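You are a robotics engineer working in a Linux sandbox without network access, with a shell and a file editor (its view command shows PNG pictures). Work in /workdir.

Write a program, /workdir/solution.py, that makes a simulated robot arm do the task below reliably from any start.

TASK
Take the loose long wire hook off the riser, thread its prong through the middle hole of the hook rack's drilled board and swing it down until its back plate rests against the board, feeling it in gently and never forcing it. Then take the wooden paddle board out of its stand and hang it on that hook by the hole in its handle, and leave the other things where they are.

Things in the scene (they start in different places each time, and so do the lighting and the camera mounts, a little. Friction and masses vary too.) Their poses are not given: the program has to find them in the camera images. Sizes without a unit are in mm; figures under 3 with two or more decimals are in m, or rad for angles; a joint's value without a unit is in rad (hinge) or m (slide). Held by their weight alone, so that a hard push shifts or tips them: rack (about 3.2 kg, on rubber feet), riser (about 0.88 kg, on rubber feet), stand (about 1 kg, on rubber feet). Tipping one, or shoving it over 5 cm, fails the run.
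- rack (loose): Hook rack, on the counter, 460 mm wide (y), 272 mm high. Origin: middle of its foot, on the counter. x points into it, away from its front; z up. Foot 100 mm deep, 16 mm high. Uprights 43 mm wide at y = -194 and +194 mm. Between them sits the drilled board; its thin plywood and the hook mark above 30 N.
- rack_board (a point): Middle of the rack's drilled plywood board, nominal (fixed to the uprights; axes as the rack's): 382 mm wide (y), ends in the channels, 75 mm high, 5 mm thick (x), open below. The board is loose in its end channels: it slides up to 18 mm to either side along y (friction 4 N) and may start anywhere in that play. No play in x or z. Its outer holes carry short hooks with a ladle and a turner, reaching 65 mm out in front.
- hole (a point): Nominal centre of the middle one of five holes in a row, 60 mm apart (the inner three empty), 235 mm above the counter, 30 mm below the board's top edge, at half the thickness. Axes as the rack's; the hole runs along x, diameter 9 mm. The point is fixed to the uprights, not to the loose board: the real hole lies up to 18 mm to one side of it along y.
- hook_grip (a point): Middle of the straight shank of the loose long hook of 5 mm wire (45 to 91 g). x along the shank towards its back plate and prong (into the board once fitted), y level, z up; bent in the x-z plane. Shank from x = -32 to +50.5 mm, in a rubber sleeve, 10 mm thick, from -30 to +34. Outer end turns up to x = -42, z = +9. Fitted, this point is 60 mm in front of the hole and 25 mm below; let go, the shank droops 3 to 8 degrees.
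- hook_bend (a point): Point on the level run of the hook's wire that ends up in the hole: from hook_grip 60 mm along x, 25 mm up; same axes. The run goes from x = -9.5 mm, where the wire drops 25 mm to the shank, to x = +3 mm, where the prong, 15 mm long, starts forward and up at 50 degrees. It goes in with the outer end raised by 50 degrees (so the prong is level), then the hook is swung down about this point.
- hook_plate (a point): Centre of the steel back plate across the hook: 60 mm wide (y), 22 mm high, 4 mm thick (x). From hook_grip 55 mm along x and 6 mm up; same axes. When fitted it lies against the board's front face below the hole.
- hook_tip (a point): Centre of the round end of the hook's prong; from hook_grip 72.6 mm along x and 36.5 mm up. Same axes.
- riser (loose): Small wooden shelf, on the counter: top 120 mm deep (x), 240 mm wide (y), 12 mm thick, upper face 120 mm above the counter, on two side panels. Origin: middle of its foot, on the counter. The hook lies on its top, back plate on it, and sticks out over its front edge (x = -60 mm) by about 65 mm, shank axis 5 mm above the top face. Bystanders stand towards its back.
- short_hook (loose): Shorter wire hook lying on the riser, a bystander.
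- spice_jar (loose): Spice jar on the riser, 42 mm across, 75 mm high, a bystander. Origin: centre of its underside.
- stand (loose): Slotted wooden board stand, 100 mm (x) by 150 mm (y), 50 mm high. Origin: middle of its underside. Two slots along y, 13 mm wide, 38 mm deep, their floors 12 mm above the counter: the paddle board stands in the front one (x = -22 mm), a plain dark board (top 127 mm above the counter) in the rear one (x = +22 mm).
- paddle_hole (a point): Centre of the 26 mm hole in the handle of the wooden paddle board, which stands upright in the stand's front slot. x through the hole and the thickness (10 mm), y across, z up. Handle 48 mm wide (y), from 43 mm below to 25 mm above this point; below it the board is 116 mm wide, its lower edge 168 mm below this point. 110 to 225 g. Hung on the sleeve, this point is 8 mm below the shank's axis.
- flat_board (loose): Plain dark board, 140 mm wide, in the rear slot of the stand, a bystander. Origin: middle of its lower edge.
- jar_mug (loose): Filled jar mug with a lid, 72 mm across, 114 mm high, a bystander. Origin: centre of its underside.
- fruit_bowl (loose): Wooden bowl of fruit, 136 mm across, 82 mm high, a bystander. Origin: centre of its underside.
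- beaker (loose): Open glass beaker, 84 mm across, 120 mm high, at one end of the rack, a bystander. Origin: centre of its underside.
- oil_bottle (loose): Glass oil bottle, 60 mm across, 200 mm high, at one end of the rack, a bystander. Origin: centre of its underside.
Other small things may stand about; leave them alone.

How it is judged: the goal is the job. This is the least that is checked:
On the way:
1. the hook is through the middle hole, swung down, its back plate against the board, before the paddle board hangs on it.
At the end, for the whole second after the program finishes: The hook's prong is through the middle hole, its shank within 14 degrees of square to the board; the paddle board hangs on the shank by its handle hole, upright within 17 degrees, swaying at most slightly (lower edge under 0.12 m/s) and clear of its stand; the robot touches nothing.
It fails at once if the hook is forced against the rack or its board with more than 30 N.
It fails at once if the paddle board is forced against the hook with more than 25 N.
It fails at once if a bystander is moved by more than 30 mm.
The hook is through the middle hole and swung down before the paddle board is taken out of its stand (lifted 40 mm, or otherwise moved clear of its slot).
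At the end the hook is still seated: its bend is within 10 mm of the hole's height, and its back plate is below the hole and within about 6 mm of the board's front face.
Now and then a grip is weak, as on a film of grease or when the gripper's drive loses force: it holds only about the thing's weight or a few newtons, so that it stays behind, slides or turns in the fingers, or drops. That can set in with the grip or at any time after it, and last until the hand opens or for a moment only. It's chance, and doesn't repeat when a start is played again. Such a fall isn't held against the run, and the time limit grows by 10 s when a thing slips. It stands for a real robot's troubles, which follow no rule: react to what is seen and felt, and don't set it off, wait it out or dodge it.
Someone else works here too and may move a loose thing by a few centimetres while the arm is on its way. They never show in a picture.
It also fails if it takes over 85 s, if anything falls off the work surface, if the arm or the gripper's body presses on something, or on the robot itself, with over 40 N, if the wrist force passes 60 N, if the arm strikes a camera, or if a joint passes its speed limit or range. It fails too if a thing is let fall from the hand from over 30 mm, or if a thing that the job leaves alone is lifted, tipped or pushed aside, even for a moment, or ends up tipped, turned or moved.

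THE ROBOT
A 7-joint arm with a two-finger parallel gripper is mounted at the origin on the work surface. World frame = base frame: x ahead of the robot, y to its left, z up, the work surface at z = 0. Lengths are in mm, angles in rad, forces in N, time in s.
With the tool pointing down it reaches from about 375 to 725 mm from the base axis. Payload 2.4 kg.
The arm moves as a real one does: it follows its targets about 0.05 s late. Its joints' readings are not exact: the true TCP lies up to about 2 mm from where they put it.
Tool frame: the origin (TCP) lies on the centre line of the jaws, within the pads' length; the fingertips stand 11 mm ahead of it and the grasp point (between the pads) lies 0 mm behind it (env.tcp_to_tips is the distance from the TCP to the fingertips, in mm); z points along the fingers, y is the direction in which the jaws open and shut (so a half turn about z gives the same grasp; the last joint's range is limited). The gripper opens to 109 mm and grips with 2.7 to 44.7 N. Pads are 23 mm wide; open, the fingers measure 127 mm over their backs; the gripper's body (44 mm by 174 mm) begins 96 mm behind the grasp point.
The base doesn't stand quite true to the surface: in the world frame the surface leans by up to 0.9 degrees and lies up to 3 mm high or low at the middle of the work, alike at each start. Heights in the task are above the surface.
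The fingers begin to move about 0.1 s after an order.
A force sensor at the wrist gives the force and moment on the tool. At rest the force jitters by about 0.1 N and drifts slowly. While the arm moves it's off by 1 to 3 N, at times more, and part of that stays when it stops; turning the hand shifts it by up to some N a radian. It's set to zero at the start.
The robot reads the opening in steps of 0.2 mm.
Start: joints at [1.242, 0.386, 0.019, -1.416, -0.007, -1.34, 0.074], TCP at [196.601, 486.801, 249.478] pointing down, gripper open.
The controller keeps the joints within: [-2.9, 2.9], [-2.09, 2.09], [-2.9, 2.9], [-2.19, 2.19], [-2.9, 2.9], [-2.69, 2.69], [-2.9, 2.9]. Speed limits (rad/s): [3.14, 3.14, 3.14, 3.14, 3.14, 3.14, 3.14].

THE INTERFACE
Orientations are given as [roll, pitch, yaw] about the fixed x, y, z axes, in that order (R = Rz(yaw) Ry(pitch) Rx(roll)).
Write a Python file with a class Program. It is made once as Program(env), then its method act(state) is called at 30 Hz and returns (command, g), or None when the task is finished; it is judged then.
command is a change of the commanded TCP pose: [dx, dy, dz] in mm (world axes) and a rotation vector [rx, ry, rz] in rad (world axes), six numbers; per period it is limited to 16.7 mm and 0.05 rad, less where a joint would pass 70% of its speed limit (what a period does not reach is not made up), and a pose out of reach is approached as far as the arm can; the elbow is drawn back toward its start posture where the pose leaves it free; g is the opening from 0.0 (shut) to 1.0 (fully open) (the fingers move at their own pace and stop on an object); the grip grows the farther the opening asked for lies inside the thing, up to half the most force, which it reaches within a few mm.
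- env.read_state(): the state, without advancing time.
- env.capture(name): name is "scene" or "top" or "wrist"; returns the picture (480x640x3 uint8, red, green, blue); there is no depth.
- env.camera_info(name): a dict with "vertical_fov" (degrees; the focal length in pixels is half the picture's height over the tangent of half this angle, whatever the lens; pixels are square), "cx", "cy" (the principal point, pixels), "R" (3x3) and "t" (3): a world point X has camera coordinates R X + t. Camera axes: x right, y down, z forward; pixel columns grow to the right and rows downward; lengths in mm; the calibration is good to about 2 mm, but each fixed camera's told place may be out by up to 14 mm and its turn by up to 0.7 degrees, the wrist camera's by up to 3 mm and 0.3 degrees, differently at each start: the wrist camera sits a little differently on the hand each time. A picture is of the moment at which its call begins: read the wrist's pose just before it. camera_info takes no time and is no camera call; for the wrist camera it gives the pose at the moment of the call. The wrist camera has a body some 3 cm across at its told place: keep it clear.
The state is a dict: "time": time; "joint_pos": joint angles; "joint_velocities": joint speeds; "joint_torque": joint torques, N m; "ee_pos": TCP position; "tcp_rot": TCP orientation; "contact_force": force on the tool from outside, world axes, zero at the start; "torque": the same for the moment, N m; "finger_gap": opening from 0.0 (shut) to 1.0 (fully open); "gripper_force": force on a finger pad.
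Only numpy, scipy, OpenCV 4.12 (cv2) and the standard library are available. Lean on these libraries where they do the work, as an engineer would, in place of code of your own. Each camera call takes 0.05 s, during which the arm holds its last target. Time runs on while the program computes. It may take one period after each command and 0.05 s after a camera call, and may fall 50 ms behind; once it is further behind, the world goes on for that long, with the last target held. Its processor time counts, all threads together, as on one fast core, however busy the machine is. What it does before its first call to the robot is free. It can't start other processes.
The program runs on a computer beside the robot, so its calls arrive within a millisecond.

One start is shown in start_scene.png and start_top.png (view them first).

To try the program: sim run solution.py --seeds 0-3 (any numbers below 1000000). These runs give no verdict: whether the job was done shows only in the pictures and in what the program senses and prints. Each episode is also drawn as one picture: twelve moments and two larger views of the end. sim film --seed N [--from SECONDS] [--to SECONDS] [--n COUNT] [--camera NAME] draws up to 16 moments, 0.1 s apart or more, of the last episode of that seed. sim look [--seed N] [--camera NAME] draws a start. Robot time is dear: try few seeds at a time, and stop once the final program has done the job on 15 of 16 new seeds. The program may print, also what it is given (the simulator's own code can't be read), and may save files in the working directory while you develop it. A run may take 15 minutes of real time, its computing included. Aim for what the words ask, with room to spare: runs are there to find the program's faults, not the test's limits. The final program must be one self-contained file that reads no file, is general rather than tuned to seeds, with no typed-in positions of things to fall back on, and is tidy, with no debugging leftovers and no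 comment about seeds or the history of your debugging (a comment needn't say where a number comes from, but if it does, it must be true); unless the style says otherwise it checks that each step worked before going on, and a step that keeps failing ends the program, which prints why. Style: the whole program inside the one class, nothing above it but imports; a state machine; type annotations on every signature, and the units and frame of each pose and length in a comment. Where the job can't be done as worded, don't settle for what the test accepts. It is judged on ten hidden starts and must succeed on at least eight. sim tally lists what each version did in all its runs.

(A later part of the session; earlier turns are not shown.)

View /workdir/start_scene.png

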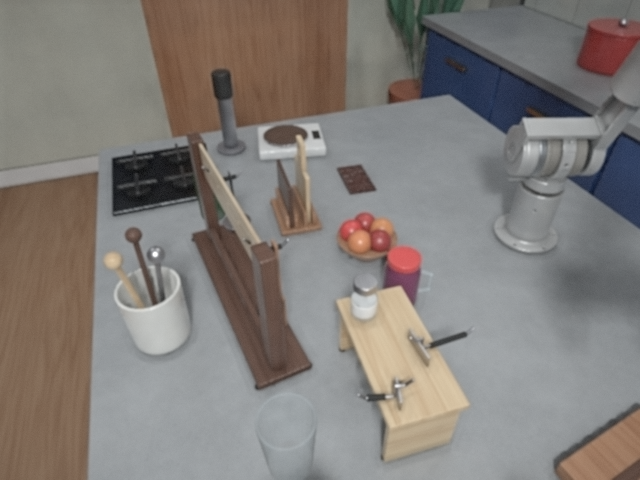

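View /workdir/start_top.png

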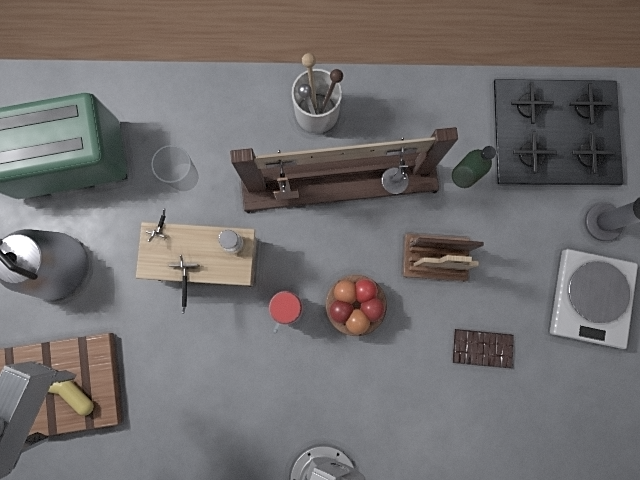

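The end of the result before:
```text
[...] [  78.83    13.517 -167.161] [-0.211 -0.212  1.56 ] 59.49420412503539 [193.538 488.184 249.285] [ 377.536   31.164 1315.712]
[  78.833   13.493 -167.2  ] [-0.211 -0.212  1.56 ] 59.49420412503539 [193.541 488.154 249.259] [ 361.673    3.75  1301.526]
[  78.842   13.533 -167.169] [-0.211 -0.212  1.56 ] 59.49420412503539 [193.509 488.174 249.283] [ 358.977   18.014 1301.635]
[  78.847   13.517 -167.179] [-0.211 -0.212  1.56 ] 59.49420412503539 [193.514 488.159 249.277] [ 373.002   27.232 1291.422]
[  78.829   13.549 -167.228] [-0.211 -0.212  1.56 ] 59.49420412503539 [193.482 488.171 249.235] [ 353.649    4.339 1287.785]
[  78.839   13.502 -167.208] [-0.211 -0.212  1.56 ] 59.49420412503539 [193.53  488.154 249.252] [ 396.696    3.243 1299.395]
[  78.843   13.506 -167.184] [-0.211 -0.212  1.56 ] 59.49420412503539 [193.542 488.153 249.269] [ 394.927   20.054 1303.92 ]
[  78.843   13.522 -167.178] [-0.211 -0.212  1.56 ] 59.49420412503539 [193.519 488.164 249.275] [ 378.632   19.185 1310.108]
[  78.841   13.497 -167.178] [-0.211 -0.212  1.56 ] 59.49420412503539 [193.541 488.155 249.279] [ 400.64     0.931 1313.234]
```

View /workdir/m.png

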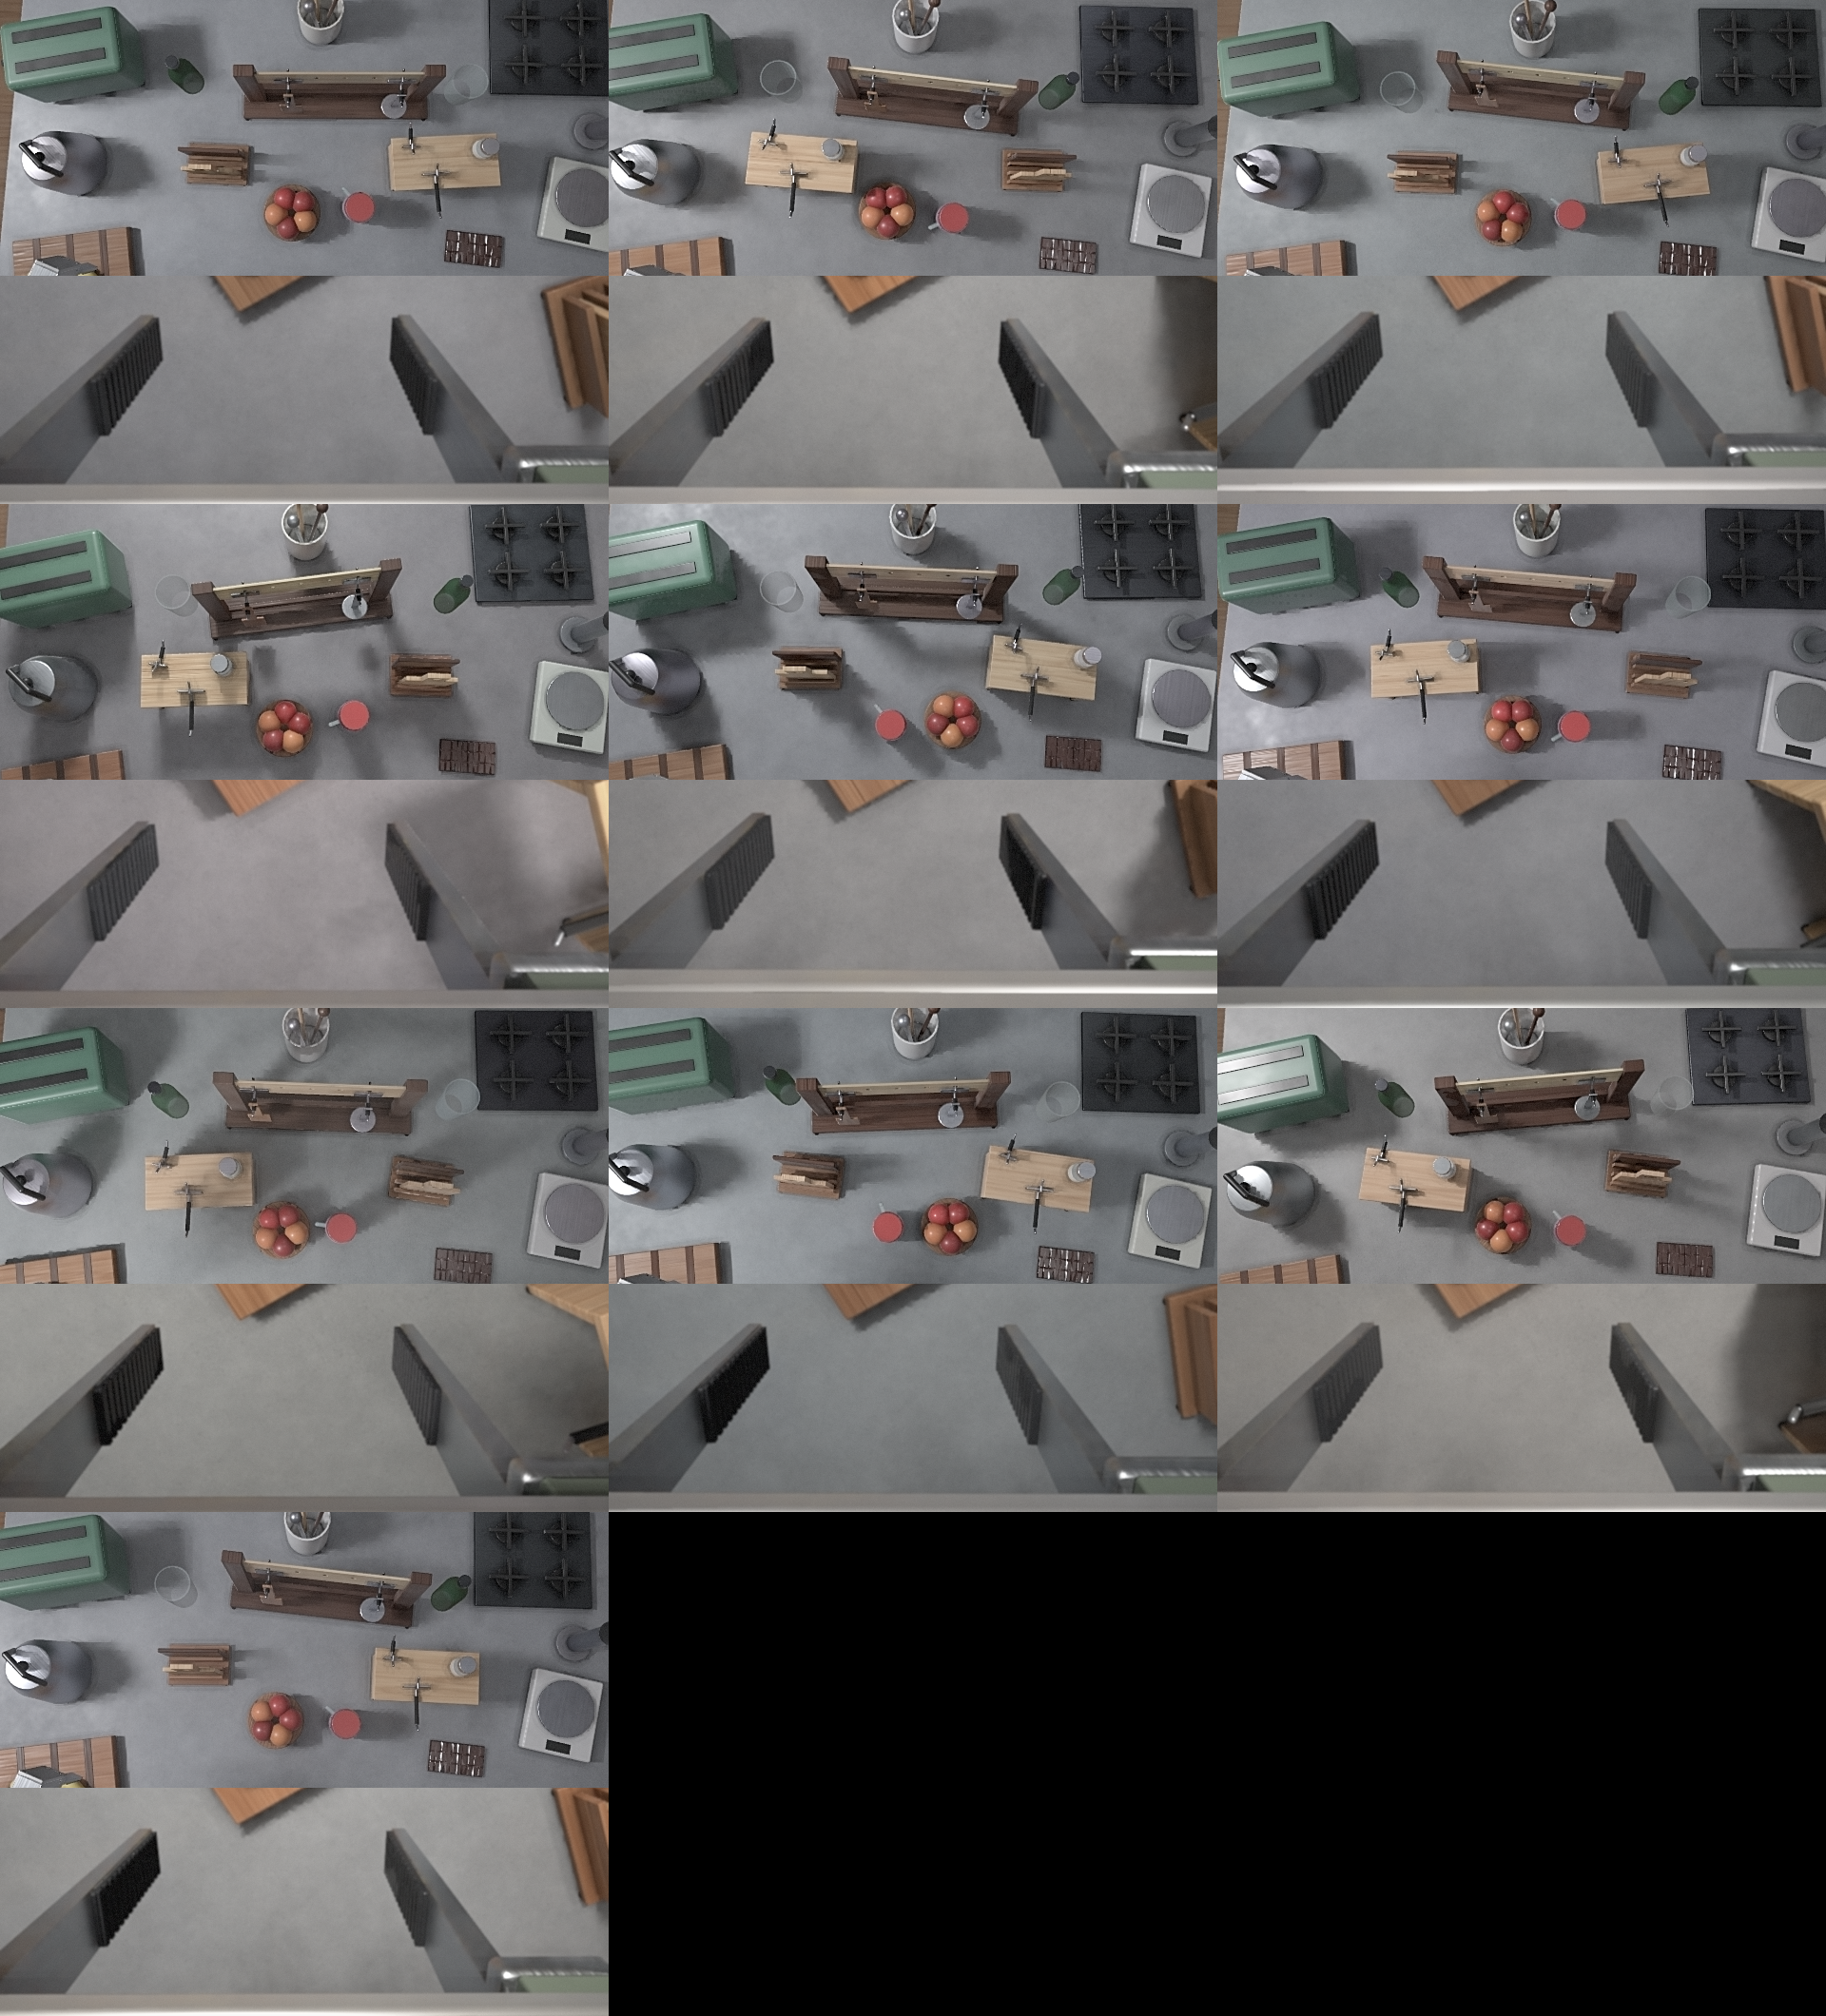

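```bash
cd /workdir; mkdir -p src; cat > src/a_head.py <<'E'
from collections import deque
from itertools import product
from typing import Any, Callable, Generator, NamedTuple, Optional, Sequence

import cv2
import numpy as np
from scipy.optimize import least_squares
from scipy.spatial.transform import Rotation


class Program:
    """Fits the long hook into the rack's middle hole and hangs the paddle board on it.

    Lengths are in mm, angles in rad, forces in N, times in s. A pose is a 4x4 matrix, in the
    world frame unless its comment says otherwise. Frames of things (x into the rack, z up):
    hook at hook_grip, board at the middle hole (half thickness), paddle at paddle_hole.
    A twist is [x, y, z, rx, ry, rz] in the frame of the thing it moves.
    """

    class View(NamedTuple):
        """One picture, ready for measuring."""
        feat: np.ndarray    # per pixel: brightness, yellowness, redness
        hidden: np.ndarray  # 1 where the gripper covers the scene
        proj: np.ndarray    # 3x4, world mm -> pixels
        eye: np.ndarray     # camera centre, world mm
        tool: np.ndarray    # pose of the TCP when the picture was taken

    # A model gives its outline as seen from an eye (mm, the thing's frame), a row per sample:
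    # point (3), tangent (3), outward direction (3), kind of contrast (3), weight.
    Model = Callable[[np.ndarray], np.ndarray]
    # A step yields one command per period and returns its result.
    Step = Generator[np.ndarray, None, Any]

    DEG = np.pi / 180
    # Kinds of contrast: inside minus outside, weighted per feature; ANY takes any change.
    ANY, DARK, LIGHT_WOOD, STEEL = (0, 0, 0), (-1, 0, 0), (0.35, 1, 0), (0, -1, 0)
E
cat > src/c_vision.py <<'E'

    # ------------------------------------------------------------------ geometry

    @staticmethod
    def pose(at: Sequence[float] = (0, 0, 0), yaw: float = 0, pitch: float = 0,
             roll: float = 0) -> np.ndarray:
        out = np.eye(4)
        out[:3, :3] = Rotation.from_euler("xyz", [roll, pitch, yaw]).as_matrix()
        out[:3, 3] = at
        return out

    @staticmethod
    def shift(twist: np.ndarray) -> np.ndarray:
        """The pose (or stack of poses) that a twist (or stack of twists) stands for."""
        twist = np.asarray(twist, float)
        out = np.zeros(twist.shape[:-1] + (4, 4))
        out[..., :3, :3] = Rotation.from_rotvec(twist[..., 3:]).as_matrix()
        out[..., :3, 3], out[..., 3, 3] = twist[..., :3], 1
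        return out

    @staticmethod
    def twist(a: np.ndarray, b: np.ndarray) -> np.ndarray:
        """The twist, in frame a, that takes pose a to pose b."""
        rel = np.linalg.inv(a) @ b
        return np.r_[rel[:3, 3], Rotation.from_matrix(rel[:3, :3]).as_rotvec()]

    @staticmethod
    def place(pose: np.ndarray, points: Sequence) -> np.ndarray:
        return np.asarray(points, float) @ pose[:3, :3].T + pose[:3, 3]

    @staticmethod
    def yaw_of(pose: np.ndarray) -> float:
        """Heading of a frame, read from its y axis so that pitch does not matter."""
        return float(np.arctan2(-pose[0, 1], pose[1, 1]))

    @staticmethod
    def unit(v: np.ndarray) -> np.ndarray:
        return v / (np.linalg.norm(v, axis=-1, keepdims=True) + 1e-9)

    @staticmethod
    def project(proj: np.ndarray, points: np.ndarray) -> np.ndarray:
        h = points @ np.swapaxes(proj[..., :3], -1, -2) + proj[..., None, :, 3]
        return h[..., :2] / np.maximum(h[..., 2:], 1)

    # ------------------------------------------------------------------ outline models

    @staticmethod
    def rows(points: np.ndarray, tangent: Sequence, outward: Sequence, kind: Sequence[float],
             weight: float = 1) -> np.ndarray:
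        out = np.empty((len(points), 13))
        out[:, :3], out[:, 3:6], out[:, 6:9] = points, tangent, outward
        out[:, 9:12], out[:, 12] = kind, weight
        return out

    def line(self, a: Sequence[float], b: Sequence[float], outward: Sequence[float], count: int,
             kind: Sequence[float], weight: float = 1) -> np.ndarray:
        span = np.subtract(b, a, dtype=float)
        points = a + span * ((np.arange(count) + 0.5) / count)[:, None]
        return self.rows(points, self.unit(span), outward, kind, weight)

    def wire(self, eye: np.ndarray, a: Sequence[float], b: Sequence[float], radius: float,
             count: int, kind: Sequence[float]) -> np.ndarray:
        """Both sides of a cylinder from a to b."""
        side = self.unit(np.cross(np.subtract(b, a), eye - a))
        return np.vstack([self.line(a + s * radius, b + s * radius, s, count, kind)
                          for s in (side, -side)])

    def arc(self, centre: Sequence[float], u: Sequence[float], v: Sequence[float], radius: float,
            degrees: Sequence[float], kind: Sequence[float], weight: float = 1,
            outward: Optional[Sequence[float]] = None) -> np.ndarray:
        """Part of a circle in the plane of the unit vectors u (0 degrees) and v."""
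        angle = np.radians(degrees)[:, None]
        radial = np.cos(angle) * u + np.sin(angle) * v
        return self.rows(centre + radius * radial, np.cos(angle) * v - np.sin(angle) * u,
                         radial if outward is None else outward, kind, weight)

    def ball_end(self, eye: np.ndarray, stem: Sequence[float], end: Sequence[float]) -> np.ndarray:
        """The round end of the 5 mm wire that runs from stem to end."""
        side = self.unit(np.cross(np.subtract(end, stem), eye - end))
        ahead = self.unit(np.cross(eye - end, side))
        return self.arc(end, ahead, side, 2.5, (-50, -25, 0, 25, 50), self.ANY, 1.5)

    def box(self, eye: np.ndarray, low: Sequence[float], high: Sequence[float], spacing: float,
            kind: Sequence[float]) -> np.ndarray:
        """The silhouette of a box between two corners."""
        bounds, axes, out = np.array([low, high], float), np.eye(3), []
        faces = np.array([eye < bounds[0], eye > bounds[1]])
        for k, s, t in product(range(3), range(2), range(2)):
            i, j = (k + 1) % 3, (k + 2) % 3
            if faces[s, i] != faces[t, j]:
                a, b = bounds.copy()
                a[i] = b[i] = bounds[s, i]
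                a[j] = b[j] = bounds[t, j]
                outward = axes[i] * (2 * s - 1) if faces[t, j] else axes[j] * (2 * t - 1)
                out.append(self.line(a, b, outward, max(2, int((b[k] - a[k]) / spacing)), kind))
        return np.vstack(out)

    def hook_model(self, eye: np.ndarray) -> np.ndarray:
        facing = self.unit(eye * (0, 1, 1))
        side = np.cross((1, 0, 0), facing)
        parts = [self.wire(eye, (-29, 0, 0), (33, 0, 0), 5, 14, self.DARK),
                 self.wire(eye, (36, 0, 0), (46, 0, 0), 2.5, 2, self.ANY),
                 self.wire(eye, (51, 0, 25), (63, 0, 25), 2.5, 3, self.ANY),
                 self.wire(eye, (63, 0, 25), self.TIP, 2.5, 5, self.ANY),
                 self.wire(eye, (-34, 0, 1.8), self.OUTER_END, 2.5, 3, self.ANY),
                 self.ball_end(eye, (63, 0, 25), self.TIP),
                 self.ball_end(eye, (-32, 0, 0), self.OUTER_END)]
        for x in (-30, 34):
            rim = -facing if (eye[0] - x) * x > 0 else facing
            parts.append(self.arc((x, 0, 0), rim, side, 5, (-48, -36, -24, 24, 36, 48), self.DARK,
                                  1.5, (np.sign(x), 0, 0)))
        plate = self.box(eye, (53, -30, -5), (57, 30, 17), 4, self.ANY)
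        return np.vstack(parts + [plate[abs(plate[:, 1]) > 6]])

    def fitted_hook_model(self, eye: np.ndarray) -> np.ndarray:
        """The hook without what is in or behind the board."""
        rows = self.hook_model(eye)
        return rows[rows[:, 0] < 57.1]

    def board_model(self, eye: np.ndarray) -> np.ndarray:
        edges = self.box(eye, (-2.5, -165, -45), (2.5, 165, 30), 12, self.LIGHT_WOOD)
        edges = edges[(abs(edges[:, 1]) < 164) & ((edges[:, 2] > 0) | (abs(edges[:, 1]) < 85))]
        parts = [edges]
        if eye[0] < -0.3 * eye[2]:
            # Only a hole's upper rim is sharp from above: the lower one joins its lit wall.
            for y in (-60, 0, 60):
                parts.append(self.arc((-2.5, y, 0), (0, 1, 0), (0, 0, 1), 4.5,
                                      np.linspace(10, 170, 9), -np.array(self.LIGHT_WOOD), 2))
        return np.vstack(parts)

    def rack_model(self, eye: np.ndarray) -> np.ndarray:
        """The board with the short hooks' plates and sleeves, which tell the holes apart."""
        parts = [self.board_model(eye)]
        for y in (-120, 120):
            parts += [self.box(eye, (-8, y - 30, -32), (-3, y + 30, -10), 7, self.STEEL)]
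        return np.vstack(parts)

    def paddle_model(self, eye: np.ndarray) -> np.ndarray:
        handle = self.box(eye, (-5, -24, -43), (5, 24, 25), 3, self.LIGHT_WOOD)
        body = self.box(eye, (-5, -58, -125), (5, 58, -43), 4, self.LIGHT_WOOD)
        handle = handle[(handle[:, 2] == 25) | ((handle[:, 2] > -30) & (np.arange(len(handle)) % 2 == 0))]
        body = body[(abs(body[:, 1]) > 36) & (body[:, 2] > -124)]
        body = body[(body[:, 2] == -43) | (np.arange(len(body)) % 3 == 0)]
        crease = self.line((-5, -24, 25), (-5, 24, 25), (-1, 0, 0), 10, self.ANY, 0.7)
        return np.vstack([handle, body, crease])

    def finger_model(self, eye: np.ndarray) -> np.ndarray:
        """Edges of the open fingers that stand against the scene, in the tool frame."""
        parts = []
        for s in (-1, 1):
            y = s * self.OPENING / 2
            parts += [self.line((-9, y, self.PAD_END), (8, y, self.PAD_END), (0, 0, 1), 10, self.DARK),
                      self.line((self.PAD_REAR, y, 6), (self.PAD_REAR, y, -45), (-1, 0, 0), 20, self.DARK),
                      self.line((self.FINGER_FRONT, y + 3 * s, 11), (self.FINGER_FRONT, y + 7 * s, 11), (1, 0, 0), 4, self.DARK)]
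        return np.vstack(parts)

    # ------------------------------------------------------------------ vision

    def look(self, camera: str = "wrist") -> View:
        state, info = self.env.read_state(), self.env.camera_info(camera)
        return self.make_view(camera, self.env.capture(camera), info, state)

    def make_view(self, camera: str, picture: np.ndarray, info: dict, state: dict) -> View:
        rgb = cv2.GaussianBlur(picture.astype(np.float32), (0, 0), 0.7)
        feat = cv2.transform(rgb / rgb[::8, ::8].mean(),
                             np.float32([[1 / 3, 1 / 3, 1 / 3], [1, 1, -2], [1, -1, 0]]))
        tool = self.tool_pose(state)
        rot = np.asarray(info["R"])
        eye = -rot.T @ info["t"] + (tool[:3, :3] @ self.eye_error if camera == "wrist" else 0)
        focal = picture.shape[0] / 2 / np.tan(np.radians(info["vertical_fov"]) / 2)
        lens = np.array([[focal, 0, info["cx"]], [0, focal, info["cy"]], [0, 0, 1]])
        proj = lens @ np.c_[rot, -rot @ eye]
        hidden = np.ones(picture.shape[:2], np.uint8)
        hidden[4:-4, 4:-4] = 0
        if camera == "wrist":
            hidden[-50:] = 1
            half = state["finger_gap"] * self.OPENING / 2
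            for s in (-1, 1):
                finger = list(product((-14, 14), (s * (half - 1), s * (half + 11)), (-90, 12)))
                outline = np.int32(self.project(proj @ tool, np.array(finger)))
                cv2.fillConvexPoly(hidden, cv2.convexHull(outline), 1)
        return self.View(feat, hidden, proj, eye, tool)

    def tool_pose(self, state: dict) -> np.ndarray:
        return self.pose(state["ee_pos"], *state["tcp_rot"][::-1])

    def from_hand(self, view: View) -> View:
        """The same picture with the tool frame in place of the world frame."""
        return view._replace(proj=view.proj @ view.tool,
                             eye=self.place(np.linalg.inv(view.tool), view.eye))

    def outline(self, model: Model, view: View,
                pose: np.ndarray) -> tuple[np.ndarray, np.ndarray, np.ndarray]:
        """A model's samples with their places and outward normals in the picture (pixels)."""
        rows, proj = model(self.place(np.linalg.inv(pose), view.eye)), view.proj @ pose
        at = self.project(proj, rows[:, :3])
        normal = self.unit(self.project(proj, rows[:, :3] + rows[:, 3:6]) - at)[:, ::-1] * (1, -1)
        outward = self.project(proj, rows[:, :3] + rows[:, 6:9]) - at
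        return rows, at, normal * np.where((normal * outward).sum(1) < 0, -1, 1)[:, None]

    @staticmethod
    def covered(view: View, at: np.ndarray) -> np.ndarray:
        return cv2.remap(view.hidden, at.astype(np.float32), None, cv2.INTER_NEAREST,
                         borderValue=1) > 0

    @staticmethod
    def contrast(view: View, at: np.ndarray, across: np.ndarray, kind: np.ndarray) -> np.ndarray:
        """Edge strength at pixels at[trial, sample], taken over +-across[sample]."""
        at, across = at.astype(np.float32), across.astype(np.float32)
        inside, outside = (cv2.remap(view.feat, at + s * across, None, cv2.INTER_LINEAR,
                                     borderMode=cv2.BORDER_REPLICATE) for s in (-1, 1))
        change = inside - outside
        out = np.einsum("tsc,sc->ts", change, kind.astype(np.float32))
        free = ~kind.any(1)
        out[:, free] = np.hypot(change[:, free, 0], 0.6 * change[:, free, 1])
        return out

    def search(self, model: Model, view: View, pose: np.ndarray, reach: Sequence[float],
               step: Sequence[float], keep: int = 1) -> np.ndarray:
        """The best poses on a grid of twists (+-reach, by step) about a pose."""
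        axes = [np.arange(-int(r / s), int(r / s) + 1) * s for r, s in zip(reach, step)]
        poses = pose @ self.shift(np.stack(np.meshgrid(*axes), -1).reshape(-1, 6))
        return self.rank(model, view, pose, poses)[0][:keep]

    def rank(self, model: Model, view: View, like: np.ndarray,
             poses: np.ndarray) -> tuple[np.ndarray, np.ndarray]:
        """Poses turned much like a given one, best first, with their mean edge strengths."""
        rows, _, normal = self.outline(model, view, like)
        rows, normal, scores = rows[::2], normal[::2], []
        for chunk in np.array_split(poses, len(poses) // 2000 + 1):
            at = self.project(np.float32(view.proj @ chunk), np.float32(rows[:, :3]))
            strength = np.clip(self.contrast(view, at, 3 * normal, rows[:, 9:12]), -0.1, 0.35)
            strength[self.covered(view, at)] = 0.08
            scores.append(strength @ rows[:, 12] / rows[:, 12].sum())
        scores = np.concatenate(scores)
        order = np.argsort(-scores)
        return poses[order], scores[order]

    def match(self, model: Model, view: View, pose: np.ndarray,
              reach: float) -> tuple[np.ndarray, np.ndarray, np.ndarray, np.ndarray, np.ndarray]:
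        """For each visible sample: row, normal, nearest edge (pixels), its offset, its strength."""
        rows, at, normal = self.outline(model, view, pose)
        seen = ~self.covered(view, at[None])[0]
        rows, at, normal = rows[seen], at[seen], normal[seen]
        if not seen.any():
            return rows, normal, at, np.zeros(0), np.zeros(0)
        offsets = np.arange(-reach - 0.25, reach + 0.3, 0.25)
        strength = self.contrast(view, at + offsets[:, None, None] * normal, normal, rows[:, 9:12])
        inner = strength[1:-1]
        peaks = np.where((inner >= strength[:-2]) & (inner >= strength[2:]), inner, 0)
        best = (peaks * np.exp(-(offsets[1:-1, None] / reach) ** 2)).argmax(0)
        offset = offsets[1:-1][best]
        return rows, normal, at + offset[:, None] * normal, offset, peaks[best, np.arange(len(at))]

    def fit(self, model: Model, views: Sequence[View], pose: np.ndarray, spread: Sequence[float],
            prior: Optional[np.ndarray] = None) -> np.ndarray:
        """Refine a pose on the edges in several pictures; spread is the prior's twist sigma."""
        prior = pose if prior is None else prior
        spread = np.asarray(spread, float)
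        x = self.twist(prior, pose) / spread
        for reach in (6, 4, 2.5):
            found = [(view.proj @ prior, self.match(model, view, pose, reach)) for view in views]

            def residuals(x: np.ndarray) -> np.ndarray:
                moved, out = self.shift(x * spread), [x]
                for proj, (rows, normal, edge, _, strength) in found:
                    miss = ((self.project(proj @ moved, rows[:, :3]) - edge) * normal).sum(1)
                    robust = np.sign(miss) * np.sqrt(np.log1p((4 * miss / reach) ** 2))
                    out.append(robust * rows[:, 12] * np.clip(strength / 0.15, 0, 1))
                return np.concatenate(out)

            x = least_squares(residuals, x, method="lm", ftol=1e-3, xtol=1e-3, x_scale=1.0).x
            pose = prior @ self.shift(x * spread)
        return pose

    def support(self, model: Model, view: View, pose: np.ndarray) -> float:
        """The share of the visible outline that lies on an edge in the picture."""
        rows, _, _, offset, strength = self.match(model, view, pose, 3)
        good = (abs(offset) <= 1.5) & (strength > 0.05)
        return float(rows[good, 12].sum() / max(rows[:, 12].sum(), 30))

    def top_search(self, view: View, feature: np.ndarray, height: float,
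                   patches: Sequence[Sequence[float]], yaws: np.ndarray) -> tuple[np.ndarray, float]:
        """Best pose and score of a flat template at a height above the counter.

        A patch is (x0, x1, y0, y1, weight), mm in the thing's frame; it scores its weight times
        the feature's mean over it. The search covers the arm's reach, in cells of 2 mm.
        """
        cell, (x0, x1, y0, y1) = 2.0, self.WORK_AREA
        plane = np.array([[0, cell, x0], [cell, 0, y0], [0, 0, height], [0, 0, 1]])
        flat = cv2.warpPerspective(np.float32(feature), view.proj @ plane,
                                   (int((y1 - y0) / cell), int((x1 - x0) / cell)),
                                   flags=cv2.INTER_LINEAR | cv2.WARP_INVERSE_MAP)
        half = int(max(np.hypot(max(-p[0], p[1]), max(-p[2], p[3])) for p in patches) / cell)
        gx, gy = np.mgrid[-half:half + 1, -half:half + 1].astype(np.float32) * cell
        best = np.eye(4), -np.inf
        for yaw in yaws:
            x, y = np.cos(yaw) * gx + np.sin(yaw) * gy, np.cos(yaw) * gy - np.sin(yaw) * gx
            masks = [(x >= p[0]) & (x <= p[1]) & (y >= p[2]) & (y <= p[3]) for p in patches]
            kernel = sum(mask * np.float32(p[4] / mask.sum()) for mask, p in zip(masks, patches))
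            _, score, _, (col, row) = cv2.minMaxLoc(cv2.filter2D(flat, -1, kernel))
            if score > best[1]:
                best = self.pose((x0 + row * cell, y0 + col * cell, height), yaw), score
        return best
E
cat > src/b_const.py <<'E'
    TIP, OUTER_END = (72.6, 0, 36.5), (-42, 0, 9)
    OPENING, PAD_END, PAD_REAR, FINGER_FRONT = 109.0, 10.0, -11.5, 11.5
    WORK_AREA = (250, 800, -500, 500)
    eye_error=np.zeros(3)
E
cat src/a_head.py src/b_const.py src/c_vision.py > v.py
cat > t1.py <<'E'
import pickle,glob,os,cv2,numpy as np,time
from v import Program
P=Program();np.set_printoptions(precision=2,suppress=True,linewidth=150)
L=[pickle.load(open(f,'rb')) for f in sorted(glob.glob('d/s_*'),key=os.path.getmtime)]+[pickle.load(open('d/p1.pkl','rb'))[1]]
O=[]
for p in L[:4]:
    v=P.make_view(*p[0]);f=v.feat
    s=f[...,0]+.15
    O.append(np.hstack([np.clip(x,0,1)[100:380,100:560]*255 for x in (f[...,0]/2,f[...,1]/s,f[...,2]/s*2,(f[...,1]-2*f[...,2])/s*1.5+.3)]))
cv2.imwrite('m.png',np.vstack(O))
v=P.make_view(*L[-1][0])
for n,(a,b) in dict(riser=(430,270),ply=(320,168),stand=(230,283),paddle=(185,267),rack=(320,200),orange=(284,328),apple=(305,303),counter=(330,260),cut=(100,360),sleeve=(463,300),floor=(200,30)).items(): print(n,v.feat[b,a])
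E
python3 t1.py
```

View /workdir/m.png

```text
riser [1.37 0.57 0.22]
ply [1.27 0.41 0.12]
stand [0.87 0.38 0.18]
paddle [1.55 0.57 0.22]
rack [0.63 0.29 0.16]
orange [1.19 0.98 0.51]
apple [0.95 0.66 0.66]
counter [ 1.23 -0.07 -0.03]
cut [1.29 0.55 0.27]
sleeve [ 0.37 -0.02 -0.01]
floor [0.82 0.46 0.2 ]
[ WARN:0@0.457] global loadsave.cpp:1063 imwrite_ Unsupported depth image for selected encoder is fallbacked to CV_8U.
```

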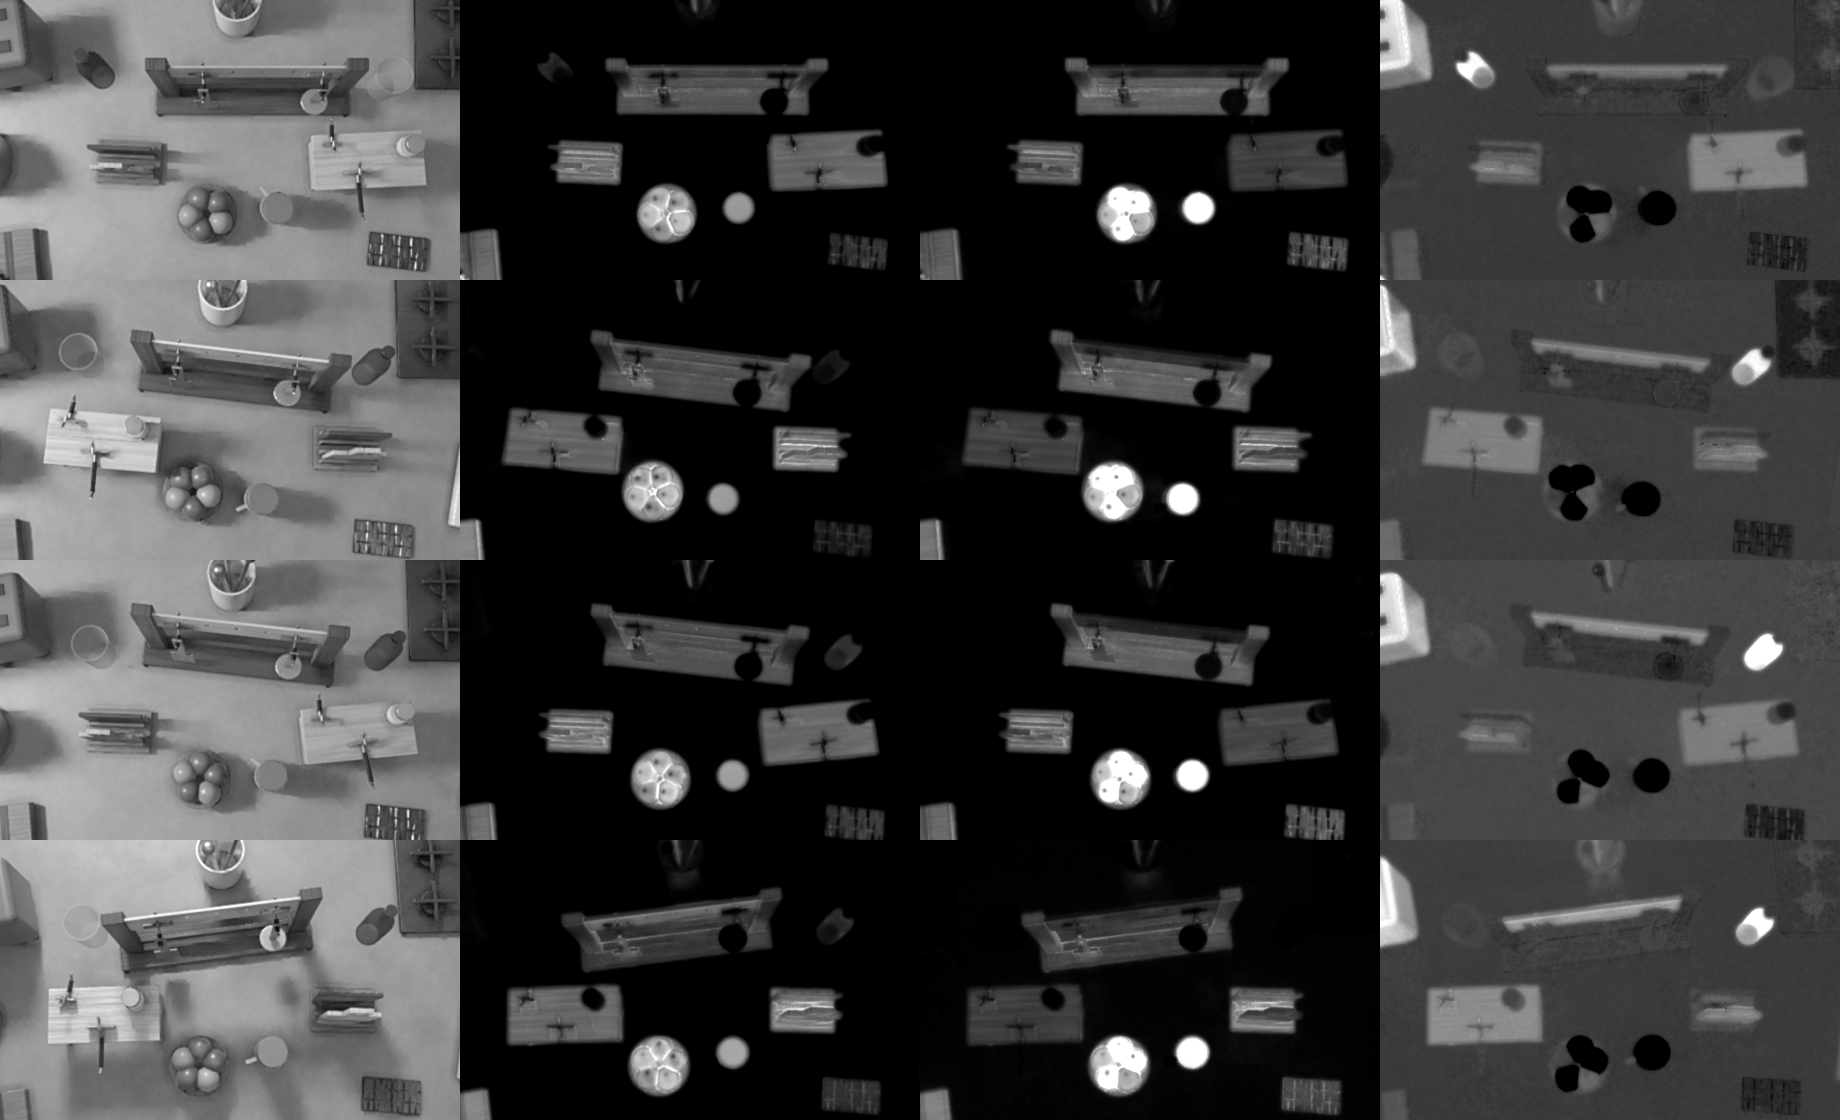

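```bash
cd /workdir; cat > src/d_find.py <<'E'

    @staticmethod
    def wood_maps(view: View) -> tuple[np.ndarray, np.ndarray]:
        """How much each pixel looks like wood (fruit counts against), and like light wood."""
        tint = view.feat[..., 1:] / (view.feat[..., :1] + 0.15)
        yellow, red = np.moveaxis(tint - np.median(tint[::8, ::8], axis=(0, 1)), -1, 0)
        wood = np.clip((yellow - 0.08) / 0.12, 0, 1) * np.clip(red / 0.03, 0, 1)
        pale = wood * np.clip((yellow - 2 * red - 0.02) / 0.06, 0, 1)
        return wood - 2 * np.clip((red - 0.7 * yellow - 0.03) / 0.05, 0, 1), pale

    @staticmethod
    def frame(half_x: float, half_y: float, weight: float) -> list[tuple[float, ...]]:
        """Template patches for a 20 mm band round a rectangle, sharing a weight."""
        return [(s * half_x - 10, s * half_x + 10, -half_y, half_y, weight / 4) for s in (-1, 1)] + [
            (-half_x, half_x, s * half_y - 10, s * half_y + 10, weight / 4) for s in (-1, 1)]

    def spot_riser(self, top: View) -> Optional[np.ndarray]:
        """Rough pose of the middle of the riser's top."""
        patches = [(-60, 60, -120, 120, 1)] + self.frame(72, 132, -0.7)
        pose, score = self.top_search(top, self.wood_maps(top)[1], 120, patches, self.YAWS[::2])
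        return pose if score > 0.35 else None

    def spot_hook(self, top: View, riser: np.ndarray) -> Optional[np.ndarray]:
        """Rough pose of the hook on the riser, from its black sleeve."""
        light = np.log(top.feat[..., 0] + 0.05)
        ridge = cv2.morphologyEx(light, cv2.MORPH_BLACKHAT, np.ones((11, 11), np.uint8))
        near = np.zeros(ridge.shape, np.uint8)
        zone = self.place(riser, [(-140, -130, 0), (-140, 130, 0), (20, 130, 0), (20, -130, 0)])
        cv2.fillConvexPoly(near, np.int32(self.project(top.proj, zone)), 1)
        patches = [(-30, 34, -4, 4, 1), (-30, 34, 8, 16, -0.5), (-30, 34, -16, -8, -0.5)]
        pose, score = self.top_search(top, np.minimum(ridge, 0.7) * near, 125, patches, self.YAWS)
        return pose if score > 0.2 else None

    def spot_board(self, top: View) -> Optional[np.ndarray]:
        """Rough pose of the board, from the light strip between the uprights."""
        patches = [(-12, 4, -170, 170, 1), (8, 24, -170, 170, -0.5), (-50, -30, -170, 170, -0.5),
                   (-12, 4, 176, 200, -0.15), (-12, 4, -200, -176, -0.15)]
        pose, score = self.top_search(top, self.wood_maps(top)[1], 265, patches, self.YAWS)
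        return pose @ self.pose((0, 0, -30)) if score > 0.3 else None

    def spot_paddle(self, top: View) -> Optional[np.ndarray]:
        """Rough pose of the paddle board, from the outline of its stand."""
        patches = [(-50, 50, -78, 78, 1)] + self.frame(66, 98, -1.2)
        pose, score = self.top_search(top, self.wood_maps(top)[0], 50, patches, self.YAWS[::2])
        if score < 0.5:
            return None
        return self.search(self.paddle_model, top, pose @ self.pose((-22, 0, 130)),
                           (16, 28, 0, 0, 0, 0.1), (2, 2, 1, 1, 1, 0.033))[0]
E
cat >> src/b_const.py <<'E'
    YAWS = np.radians(np.arange(-24, 25, 2))
E
cat src/a_head.py src/b_const.py src/c_vision.py src/d_find.py > v.py
cat > viz.py <<'E'
import cv2,numpy as np
def draw(P,im,model,view,pose,sc=1,col=(0,255,0)):
    rows,at,n=P.outline(model,view,pose)
    for a,c in zip(at,P.covered(view,at[None])[0]):
        if not c: cv2.circle(im,tuple(np.int32((a+.5)*sc-.5)),1 if sc>1.9 else 0,col,-1)
def big(im,sc): return cv2.resize(np.ascontiguousarray(im[...,::-1]),None,fx=sc,fy=sc,interpolation=cv2.INTER_CUBIC)
def crop(P,im,model,view,pose,sc=3,w=640,h=480):
    o=big(im,sc);draw(P,o,model,view,pose,sc);at=P.outline(model,view,pose)[1];c=(at.min(0)+at.max(0))/2*sc
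    x=int(np.clip(c[0]-w/2,0,o.shape[1]-w));y=int(np.clip(c[1]-h/2,0,o.shape[0]-h));return o[y:y+h,x:x+w].copy()
def grid(I,n,f='m.png'):
    I=list(I);I+=[I[0]*0]*(-len(I)%n);cv2.imwrite(f,np.vstack([np.hstack(I[i:i+n]) for i in range(0,len(I),n)]))
def ps(T):
    from scipy.spatial.transform import Rotation as Ro
    return np.round(np.r_[T[:3,3],Ro.from_matrix(T[:3,:3]).as_euler('xyz',degrees=True)],1)
E
cat > t1.py <<'E'
import pickle,glob,os,cv2,numpy as np,time
from v import Program
from viz import *
P=Program();np.set_printoptions(precision=2,suppress=True,linewidth=170)
L=[pickle.load(open(f,'rb')) for f in sorted(glob.glob('d/s_*'),key=os.path.getmtime)]+[pickle.load(open('d/p1.pkl','rb'))[1]]
O=[];ts=P.top_search;S=[]
def w(*a): r=ts(*a);S.append(r[1]);return r
P.top_search=w;cv2.setNumThreads(1)
for p in L:
    t=time.process_time();v=P.make_view(*p[0]);S.clear()
    r=P.spot_riser(v);h=P.spot_hook(v,r);b=P.spot_board(v);d=P.spot_paddle(v)
    print(np.array(S),[ps(x)[[0,1,5]] for x in (h,b,d)],round(time.process_time()-t,2))
    o=big(p[0][1],1.5)
    for m,x in ((P.hook_model,h),(P.rack_model,b),(P.paddle_model,d)): draw(P,o,m,v,x,1.5)
    O.append(o[190:510,190:830])
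grid(O,3)
E
python3 t1.py
```

View /workdir/m.png

```text
[0.85 0.59 0.95 0.94] [array([ 406., -262.,    6.]), array([652., -30.,   2.]), array([460.9, 265.1,   1.7])] 0.53
[0.87 0.6  0.98 0.96] [array([426., 290.,  -4.]), array([668., -14.,  -6.]), array([ 485.5, -280.9,   -2.1])] 0.52
[0.85 0.5  0.99 0.95] [array([ 398., -272.,   10.]), array([668.,   2.,  -6.]), array([464.6, 285. ,   1.7])] 0.51
[0.87 0.64 0.96 0.96] [array([386., 298.,  -2.]), array([652.,  54.,   6.]), array([ 457.8, -237. ,   -4. ])] 0.5
[0.87 0.44 0.93 0.95] [array([ 406., -238.,  -10.]), array([672.,  24.,  -4.]), array([482.2, 271.1,  -2.1])] 0.48
[0.9  0.61 0.96 0.96] [array([404., 256.,   8.]), array([666.,  30.,  -4.]), array([ 477.6, -286.9,   -4. ])] 0.51
[0.86 0.63 0.95 0.97] [array([390., 272.,  -4.]), array([662., -14.,  -2.]), array([ 468.5, -273.7,   -9.9])] 0.54
[0.85 0.63 0.99 0.96] [array([ 406., -272.,   -6.]), array([660.,  32.,   4.]), array([470.9, 263.1,  -2.1])] 0.53
[0.87 0.5  0.98 0.96] [array([426., 302., -10.]), array([690., -12.,   4.]), array([ 493.8, -248.3,   -9.9])] 0.52
[0.87 0.59 0.97 0.95] [array([ 398., -236.,    2.]), array([678., -24.,  -6.]), array([481.5, 283. ,   5.9])] 0.52
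[0.8  0.6  0.98 0.95] [array([ 424., -280.,    2.]), array([678., -18.,  -8.]), array([496.9, 285.1,  13.7])] 0.52
```

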